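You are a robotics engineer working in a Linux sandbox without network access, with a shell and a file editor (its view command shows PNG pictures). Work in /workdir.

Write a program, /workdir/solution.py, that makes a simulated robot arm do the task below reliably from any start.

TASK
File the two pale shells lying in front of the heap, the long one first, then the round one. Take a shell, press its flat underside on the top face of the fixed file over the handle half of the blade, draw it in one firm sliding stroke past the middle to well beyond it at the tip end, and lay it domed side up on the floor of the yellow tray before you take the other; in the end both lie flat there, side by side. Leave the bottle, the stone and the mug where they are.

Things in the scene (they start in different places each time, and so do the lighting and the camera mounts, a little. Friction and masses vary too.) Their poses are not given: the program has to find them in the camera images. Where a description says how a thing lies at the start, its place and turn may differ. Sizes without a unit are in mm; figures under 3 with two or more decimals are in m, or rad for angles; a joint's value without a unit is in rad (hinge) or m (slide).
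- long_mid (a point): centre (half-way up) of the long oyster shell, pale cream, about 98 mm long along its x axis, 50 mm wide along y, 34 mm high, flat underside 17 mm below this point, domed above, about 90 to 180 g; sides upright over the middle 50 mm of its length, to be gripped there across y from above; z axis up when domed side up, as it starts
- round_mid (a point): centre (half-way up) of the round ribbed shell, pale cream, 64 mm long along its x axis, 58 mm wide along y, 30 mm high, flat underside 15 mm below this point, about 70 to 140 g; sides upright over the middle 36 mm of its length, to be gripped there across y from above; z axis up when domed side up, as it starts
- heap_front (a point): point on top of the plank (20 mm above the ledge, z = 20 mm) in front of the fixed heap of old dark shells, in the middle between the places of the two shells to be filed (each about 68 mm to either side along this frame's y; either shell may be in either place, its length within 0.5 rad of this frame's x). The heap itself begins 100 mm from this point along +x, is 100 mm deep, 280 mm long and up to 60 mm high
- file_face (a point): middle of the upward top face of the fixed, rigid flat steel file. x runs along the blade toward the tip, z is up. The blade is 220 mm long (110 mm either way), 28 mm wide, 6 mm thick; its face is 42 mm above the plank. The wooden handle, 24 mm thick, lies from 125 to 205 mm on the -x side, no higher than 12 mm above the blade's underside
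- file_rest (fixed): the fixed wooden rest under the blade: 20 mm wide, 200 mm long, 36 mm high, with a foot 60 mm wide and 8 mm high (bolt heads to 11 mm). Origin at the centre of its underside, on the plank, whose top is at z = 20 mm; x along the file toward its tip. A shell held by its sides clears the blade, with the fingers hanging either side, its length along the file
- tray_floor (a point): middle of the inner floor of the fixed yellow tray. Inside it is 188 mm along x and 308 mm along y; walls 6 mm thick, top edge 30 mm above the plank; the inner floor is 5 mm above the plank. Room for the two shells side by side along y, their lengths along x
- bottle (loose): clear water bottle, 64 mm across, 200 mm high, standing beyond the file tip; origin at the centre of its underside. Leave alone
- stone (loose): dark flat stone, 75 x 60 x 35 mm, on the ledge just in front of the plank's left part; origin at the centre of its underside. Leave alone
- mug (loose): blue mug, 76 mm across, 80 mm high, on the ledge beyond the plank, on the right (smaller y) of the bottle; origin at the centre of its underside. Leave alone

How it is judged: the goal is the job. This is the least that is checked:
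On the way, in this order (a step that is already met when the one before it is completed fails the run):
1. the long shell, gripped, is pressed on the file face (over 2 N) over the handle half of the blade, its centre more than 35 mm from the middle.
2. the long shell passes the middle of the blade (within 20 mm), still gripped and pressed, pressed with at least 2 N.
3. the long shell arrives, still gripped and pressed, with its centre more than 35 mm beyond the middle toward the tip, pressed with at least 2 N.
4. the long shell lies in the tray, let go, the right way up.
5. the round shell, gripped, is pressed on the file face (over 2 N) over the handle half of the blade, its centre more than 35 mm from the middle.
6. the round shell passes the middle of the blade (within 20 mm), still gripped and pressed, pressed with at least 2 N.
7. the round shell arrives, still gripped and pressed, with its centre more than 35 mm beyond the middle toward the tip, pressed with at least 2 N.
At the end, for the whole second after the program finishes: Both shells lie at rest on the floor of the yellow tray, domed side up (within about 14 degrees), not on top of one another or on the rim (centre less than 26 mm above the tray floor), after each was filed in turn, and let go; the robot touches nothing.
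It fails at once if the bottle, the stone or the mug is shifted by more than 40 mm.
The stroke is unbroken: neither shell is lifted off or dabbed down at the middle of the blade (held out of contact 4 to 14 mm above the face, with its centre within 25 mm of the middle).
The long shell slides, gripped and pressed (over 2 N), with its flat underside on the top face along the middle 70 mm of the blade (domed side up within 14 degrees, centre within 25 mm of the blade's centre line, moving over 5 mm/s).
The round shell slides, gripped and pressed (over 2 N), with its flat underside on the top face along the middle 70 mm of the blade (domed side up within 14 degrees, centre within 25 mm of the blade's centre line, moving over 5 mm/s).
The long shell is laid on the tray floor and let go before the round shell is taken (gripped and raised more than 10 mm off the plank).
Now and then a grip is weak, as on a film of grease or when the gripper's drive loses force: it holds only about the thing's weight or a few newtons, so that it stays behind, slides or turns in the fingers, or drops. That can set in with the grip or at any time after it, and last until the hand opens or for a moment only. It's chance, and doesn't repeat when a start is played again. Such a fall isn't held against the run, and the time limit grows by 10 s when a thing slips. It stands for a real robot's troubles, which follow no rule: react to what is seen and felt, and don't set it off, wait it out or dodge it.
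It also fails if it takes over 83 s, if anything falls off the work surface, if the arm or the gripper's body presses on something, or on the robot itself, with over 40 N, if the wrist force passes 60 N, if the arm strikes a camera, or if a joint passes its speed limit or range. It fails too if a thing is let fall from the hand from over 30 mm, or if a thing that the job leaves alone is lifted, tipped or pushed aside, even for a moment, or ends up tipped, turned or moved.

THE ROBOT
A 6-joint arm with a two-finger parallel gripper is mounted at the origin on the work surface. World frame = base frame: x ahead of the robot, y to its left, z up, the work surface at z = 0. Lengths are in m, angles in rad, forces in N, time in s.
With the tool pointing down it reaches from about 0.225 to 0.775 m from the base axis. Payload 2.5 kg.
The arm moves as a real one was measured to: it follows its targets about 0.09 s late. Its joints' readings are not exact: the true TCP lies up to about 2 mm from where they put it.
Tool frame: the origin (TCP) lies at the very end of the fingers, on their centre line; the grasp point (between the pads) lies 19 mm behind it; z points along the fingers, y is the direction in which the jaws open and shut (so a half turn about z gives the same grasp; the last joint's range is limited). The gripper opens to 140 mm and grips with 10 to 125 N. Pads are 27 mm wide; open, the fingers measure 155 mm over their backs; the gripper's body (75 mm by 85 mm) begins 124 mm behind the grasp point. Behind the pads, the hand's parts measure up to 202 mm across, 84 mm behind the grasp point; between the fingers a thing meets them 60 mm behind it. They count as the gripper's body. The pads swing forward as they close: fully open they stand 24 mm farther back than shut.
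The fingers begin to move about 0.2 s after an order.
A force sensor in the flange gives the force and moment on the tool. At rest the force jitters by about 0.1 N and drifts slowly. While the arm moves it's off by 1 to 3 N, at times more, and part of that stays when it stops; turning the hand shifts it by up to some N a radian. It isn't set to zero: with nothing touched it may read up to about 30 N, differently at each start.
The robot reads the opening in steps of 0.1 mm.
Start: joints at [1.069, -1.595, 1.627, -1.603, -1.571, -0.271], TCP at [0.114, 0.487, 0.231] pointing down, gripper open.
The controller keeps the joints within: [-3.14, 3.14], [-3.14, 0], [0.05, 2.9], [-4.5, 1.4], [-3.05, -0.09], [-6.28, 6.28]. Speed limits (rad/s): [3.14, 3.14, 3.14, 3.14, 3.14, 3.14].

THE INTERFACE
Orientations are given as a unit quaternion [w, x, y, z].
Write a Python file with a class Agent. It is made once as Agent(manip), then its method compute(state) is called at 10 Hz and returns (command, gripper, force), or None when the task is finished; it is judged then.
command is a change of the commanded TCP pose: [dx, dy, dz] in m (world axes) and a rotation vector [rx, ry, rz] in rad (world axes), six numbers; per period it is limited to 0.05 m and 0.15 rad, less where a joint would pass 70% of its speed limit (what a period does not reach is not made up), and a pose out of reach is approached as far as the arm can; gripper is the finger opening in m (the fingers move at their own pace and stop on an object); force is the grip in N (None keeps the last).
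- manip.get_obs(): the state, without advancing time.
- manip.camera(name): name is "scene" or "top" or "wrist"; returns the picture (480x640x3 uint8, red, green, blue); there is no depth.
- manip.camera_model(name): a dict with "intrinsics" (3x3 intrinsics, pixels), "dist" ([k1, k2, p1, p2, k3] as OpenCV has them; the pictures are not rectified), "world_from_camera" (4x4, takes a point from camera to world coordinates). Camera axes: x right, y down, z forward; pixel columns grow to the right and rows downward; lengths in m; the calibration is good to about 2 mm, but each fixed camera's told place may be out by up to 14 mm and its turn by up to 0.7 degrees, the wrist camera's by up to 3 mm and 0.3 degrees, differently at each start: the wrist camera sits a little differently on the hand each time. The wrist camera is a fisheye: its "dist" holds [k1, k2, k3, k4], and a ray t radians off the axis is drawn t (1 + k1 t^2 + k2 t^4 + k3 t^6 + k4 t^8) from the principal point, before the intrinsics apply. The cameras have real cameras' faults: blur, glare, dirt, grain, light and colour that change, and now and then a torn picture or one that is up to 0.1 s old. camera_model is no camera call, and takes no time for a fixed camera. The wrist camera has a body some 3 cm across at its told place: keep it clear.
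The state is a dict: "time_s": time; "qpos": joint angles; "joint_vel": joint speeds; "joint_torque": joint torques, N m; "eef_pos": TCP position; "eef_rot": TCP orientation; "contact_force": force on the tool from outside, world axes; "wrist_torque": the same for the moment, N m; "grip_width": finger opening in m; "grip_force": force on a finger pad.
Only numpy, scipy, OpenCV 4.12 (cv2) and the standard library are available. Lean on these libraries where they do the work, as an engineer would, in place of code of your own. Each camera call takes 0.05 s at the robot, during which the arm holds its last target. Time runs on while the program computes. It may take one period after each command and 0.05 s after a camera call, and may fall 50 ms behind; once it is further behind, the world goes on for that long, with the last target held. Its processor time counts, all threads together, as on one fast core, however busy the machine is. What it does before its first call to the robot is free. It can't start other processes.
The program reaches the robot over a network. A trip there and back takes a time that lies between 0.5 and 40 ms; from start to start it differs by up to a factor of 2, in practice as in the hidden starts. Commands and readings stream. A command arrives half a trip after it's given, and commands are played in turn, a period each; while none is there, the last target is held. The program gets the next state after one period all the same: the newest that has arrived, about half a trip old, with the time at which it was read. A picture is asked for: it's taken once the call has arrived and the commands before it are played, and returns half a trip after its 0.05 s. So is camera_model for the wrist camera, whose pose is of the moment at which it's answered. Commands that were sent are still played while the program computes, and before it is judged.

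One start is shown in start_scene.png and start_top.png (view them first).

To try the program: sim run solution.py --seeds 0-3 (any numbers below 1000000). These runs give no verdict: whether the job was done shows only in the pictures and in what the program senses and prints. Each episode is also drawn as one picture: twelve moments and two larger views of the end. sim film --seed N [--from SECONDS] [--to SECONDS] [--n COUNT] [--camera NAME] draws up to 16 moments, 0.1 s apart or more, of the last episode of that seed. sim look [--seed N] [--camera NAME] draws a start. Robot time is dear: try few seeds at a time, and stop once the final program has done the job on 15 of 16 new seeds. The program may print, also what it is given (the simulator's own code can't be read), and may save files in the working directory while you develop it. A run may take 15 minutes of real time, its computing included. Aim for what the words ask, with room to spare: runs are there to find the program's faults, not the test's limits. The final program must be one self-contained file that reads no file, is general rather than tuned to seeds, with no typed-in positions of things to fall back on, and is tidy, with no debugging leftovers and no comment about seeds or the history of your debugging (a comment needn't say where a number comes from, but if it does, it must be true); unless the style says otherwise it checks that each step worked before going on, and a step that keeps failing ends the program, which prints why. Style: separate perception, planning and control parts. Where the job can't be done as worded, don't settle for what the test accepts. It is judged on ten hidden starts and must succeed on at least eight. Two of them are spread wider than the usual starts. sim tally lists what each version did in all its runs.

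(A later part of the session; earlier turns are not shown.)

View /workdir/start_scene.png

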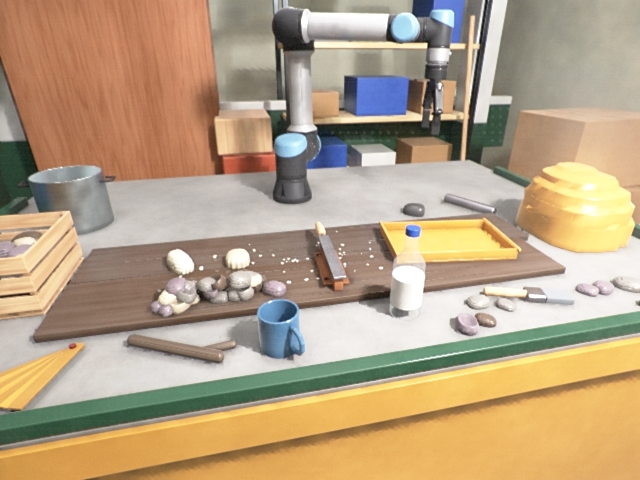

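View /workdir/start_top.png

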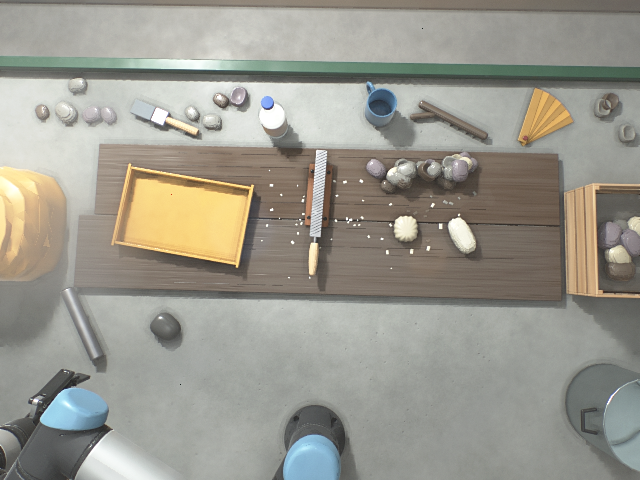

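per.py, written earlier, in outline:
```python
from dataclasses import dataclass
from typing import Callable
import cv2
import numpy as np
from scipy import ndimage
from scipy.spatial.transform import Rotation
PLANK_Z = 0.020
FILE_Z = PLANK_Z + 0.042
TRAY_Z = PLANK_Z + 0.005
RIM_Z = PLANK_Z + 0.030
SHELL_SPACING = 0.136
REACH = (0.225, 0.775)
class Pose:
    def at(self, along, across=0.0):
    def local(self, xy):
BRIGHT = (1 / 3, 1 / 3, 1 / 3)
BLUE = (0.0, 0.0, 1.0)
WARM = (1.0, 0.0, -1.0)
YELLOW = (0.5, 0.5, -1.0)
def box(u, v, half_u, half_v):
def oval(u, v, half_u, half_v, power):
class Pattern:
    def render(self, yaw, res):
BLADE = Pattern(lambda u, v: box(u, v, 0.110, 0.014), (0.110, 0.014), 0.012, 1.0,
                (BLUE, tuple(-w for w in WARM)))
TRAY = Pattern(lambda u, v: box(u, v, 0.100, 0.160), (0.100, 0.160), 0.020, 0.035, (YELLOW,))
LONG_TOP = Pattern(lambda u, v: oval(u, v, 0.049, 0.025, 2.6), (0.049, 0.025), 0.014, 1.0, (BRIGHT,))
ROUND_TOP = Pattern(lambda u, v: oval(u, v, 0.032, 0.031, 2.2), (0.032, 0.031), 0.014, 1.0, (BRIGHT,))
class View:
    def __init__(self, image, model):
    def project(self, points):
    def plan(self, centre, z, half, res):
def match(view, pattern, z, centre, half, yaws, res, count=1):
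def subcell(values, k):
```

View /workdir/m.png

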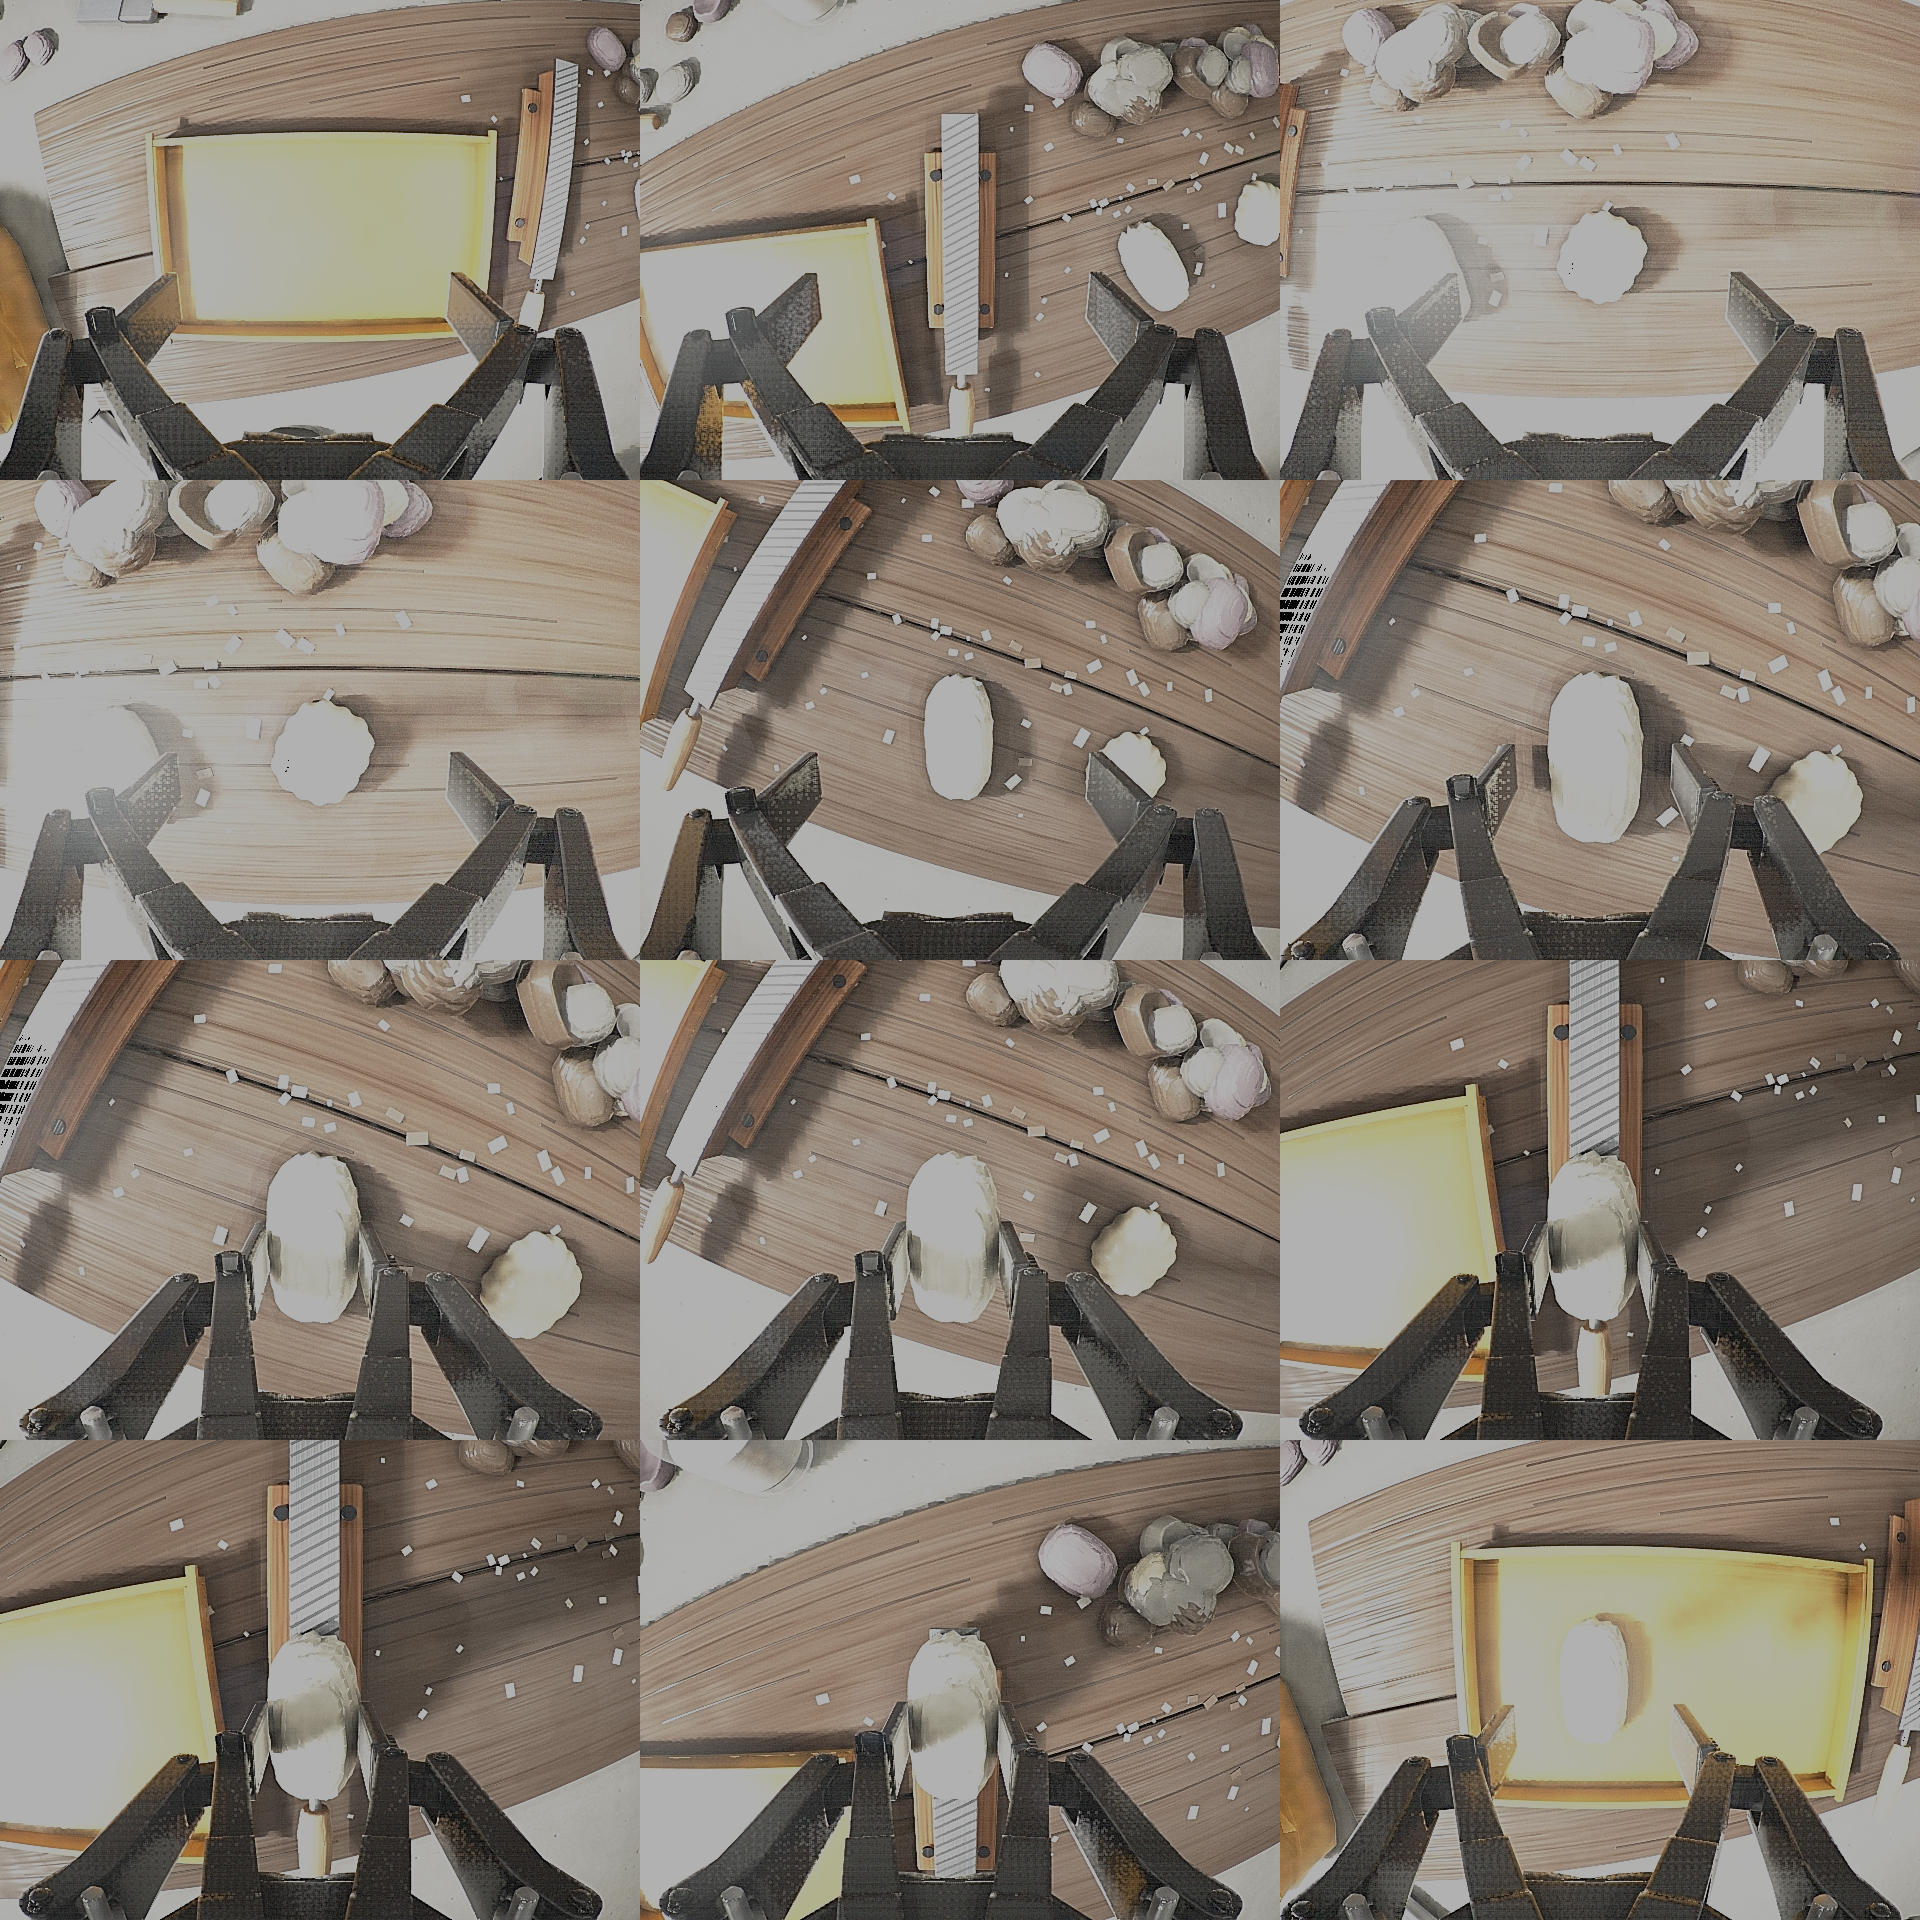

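```bash
cd /workdir; cat > t2.py <<'E'
from per import *
import pickle,glob
log,views=pickle.load(open(sorted(glob.glob('d/p2*'))[-1],'rb'))
o=[]
for i in (0,2,3,4,7,8):
    v=View(*views[i][1:3]); p=match(v,ROUND_TOP,0.032,np.array([0.482,-0.25]),0.02,[0],0.002)[0];print(p)
    o.append(v.plan(p.xy,0.032,(0.05,0.05),0.0002)[0][::-1,::-1,::-1])
cv2.imwrite('m.png',np.vstack([np.hstack(o[:3]),np.hstack(o[3:])]))
E
python3 t2.py
```

View /workdir/m.png

```text
Pose(xy=array([ 0.49096693, -0.24841216]), yaw=0.0, score=0.9117806553840637)
Pose(xy=array([ 0.48218691, -0.24771192]), yaw=0.0, score=0.7208409905433655)
Pose(xy=array([ 0.48120485, -0.2518043 ]), yaw=0.0, score=0.6221277117729187)
Pose(xy=array([ 0.48107178, -0.25217657]), yaw=0.0, score=0.6254503726959229)
Pose(xy=array([ 0.48032935, -0.25822654]), yaw=0.0, score=0.8449185490608215)
Pose(xy=array([ 0.48074891, -0.25726838]), yaw=0.0, score=0.8978517651557922)
[ WARN:0@0.608] global loadsave.cpp:1063 imwrite_ Unsupported depth image for selected encoder is fallbacked to CV_8U.
```

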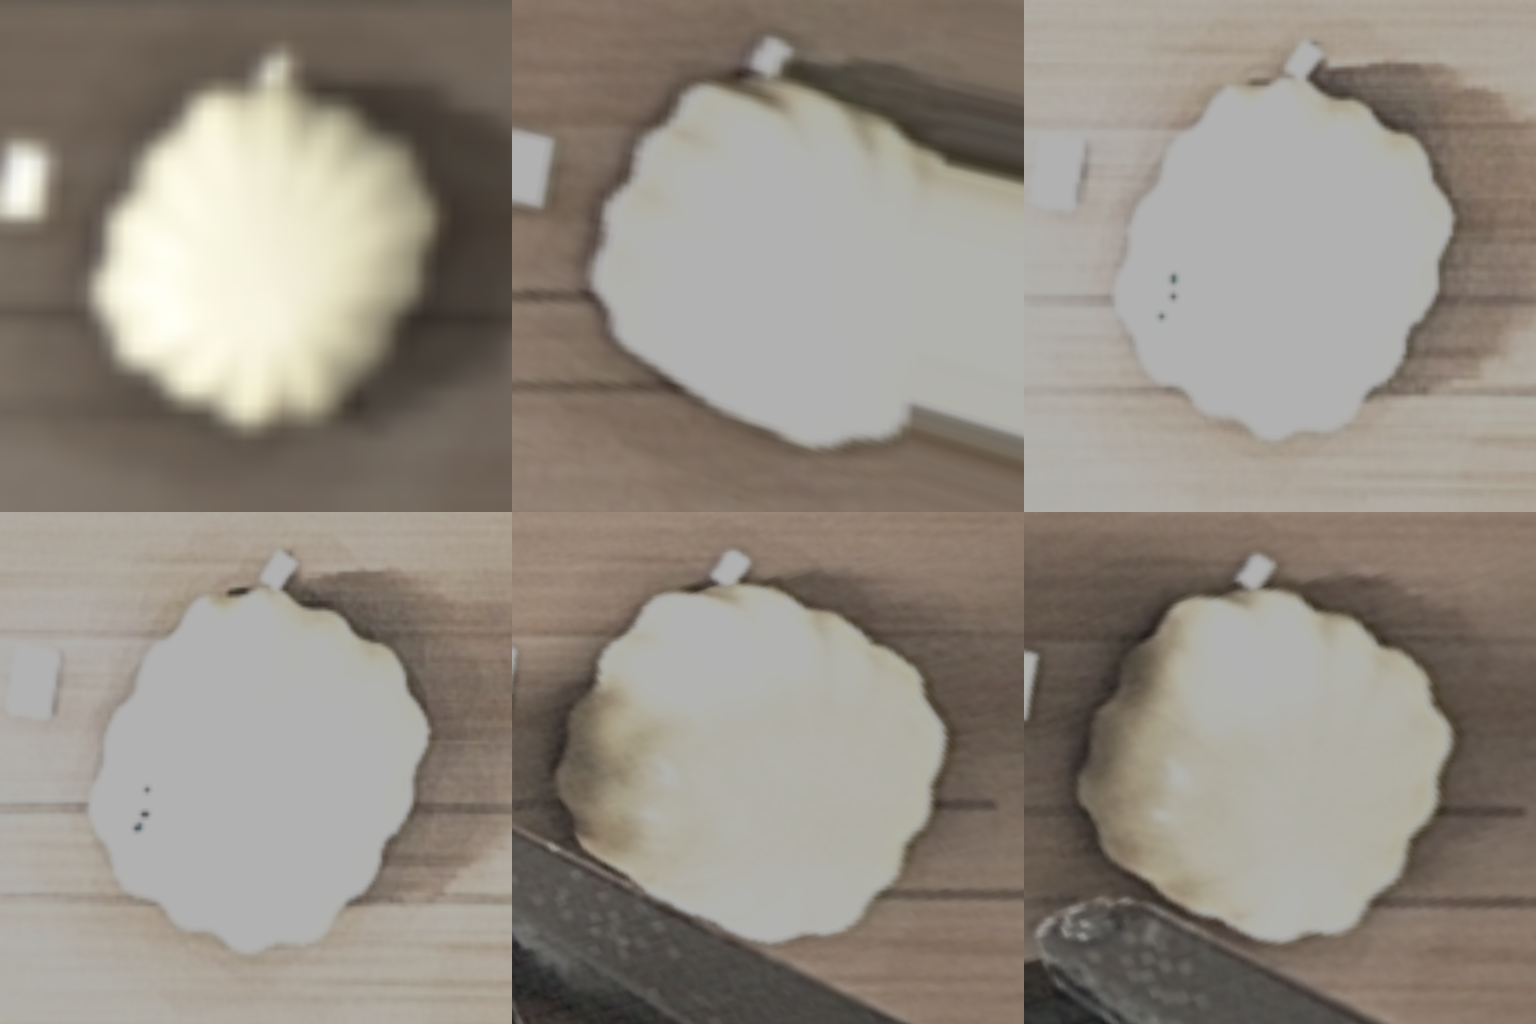

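```bash
cd /workdir; cat > t2.py <<'E'
from per import *
import pickle,glob
from scipy.optimize import least_squares
np.set_printoptions(precision=2,suppress=True,linewidth=200)
log,views=pickle.load(open(sorted(glob.glob('d/p2*'))[-1],'rb'))
for i,c,pat in ((3,(.481,-.252),'r'),(4,(.481,-.252),'r'),(5,(.466,-.1136),'l')):
    v=View(*views[i][1:3]); res=0.0002
    pl,o=v.plan(np.array(c),0.032,(0.06,0.06),res); b=pl[...,2]
    m=(pl[...,1]>(172 if pat=='r' else 155)).astype(np.uint8) if 0 else ((pl[...,1]>pl[...,0]-5)&(pl[...,1]>140)).astype(np.uint8)
    m=cv2.morphologyEx(m,cv2.MORPH_OPEN,cv2.getStructuringElement(2,(45,45)))
    ct=max(cv2.findContours(m,0,1)[0],key=cv2.contourArea)[:,0,::-1]*res+o
    def f(p,full=False):
        u,w=Pose(p[:2],p[2]).local(ct.T[:, :]) if 0 else (np.cos(p[2])*(ct[:,0]-p[0])+np.sin(p[2])*(ct[:,1]-p[1]),np.cos(p[2])*(ct[:,1]-p[1])-np.sin(p[2])*(ct[:,0]-p[0]))
        d=oval(u,w,p[3],p[4],p[5])*1e3
        return (d,np.arctan2(w,u),np.arctan2(w/p[4],u/p[3])) if full else d
    r=least_squares(f,[*c,-0.4,.032,.029,2.5] if pat=='r' else [*c,.34,.049,.025,2.6],x_scale=[.001,.001,.05,.001,.001,.2],loss='soft_l1');print(r.x*[1e3,1e3,1,1e3,1e3,1],np.std(r.fun))
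    d,th,th2=f(r.x,True)
    for t in (th,th2):
      h=np.array([2*np.mean(d*np.exp(-1j*k*t)) for k in range(1,20)]);print(np.abs(h),np.angle(h[np.abs(h).argmax()]))
E
python3 t2.py
```

```text
[ 480.18 -252.11   -0.49   32.87   29.83    2.84] 0.8441248224592681
[0.05 0.28 0.15 0.17 0.17 0.13 0.16 0.12 0.01 0.3  0.32 0.23 0.2  0.79 0.22 0.48 0.05 0.04 0.06] 0.24367690099505193
[0.05 0.29 0.16 0.15 0.18 0.12 0.12 0.18 0.12 0.27 0.35 0.06 0.16 0.91 0.15 0.13 0.09 0.15 0.06] 0.19185228263703474
[ 480.05 -252.31   -0.48   33.16   30.02    2.76] 0.8274041095243636
[0.04 0.29 0.31 0.16 0.18 0.02 0.17 0.1  0.07 0.21 0.33 0.19 0.12 0.78 0.15 0.46 0.06 0.09 0.12] 0.32284843362314425
[0.04 0.29 0.32 0.13 0.15 0.03 0.15 0.14 0.16 0.15 0.32 0.18 0.09 0.89 0.12 0.08 0.09 0.22 0.14] 0.34511633251192836
[ 464.79 -113.61    0.36   48.19   24.55    2.54] 0.9359754031827605
[0.16 0.15 0.57 0.21 0.3  0.04 0.35 0.41 0.54 0.1  0.2  0.16 0.33 0.14 0.24 0.15 0.02 0.14 0.13] -1.1746530301710265
[0.07 0.07 0.51 0.16 0.61 0.36 0.23 0.11 0.19 0.02 0.21 0.33 0.63 0.31 0.18 0.06 0.09 0.08 0.08] -0.05073893552121221
```

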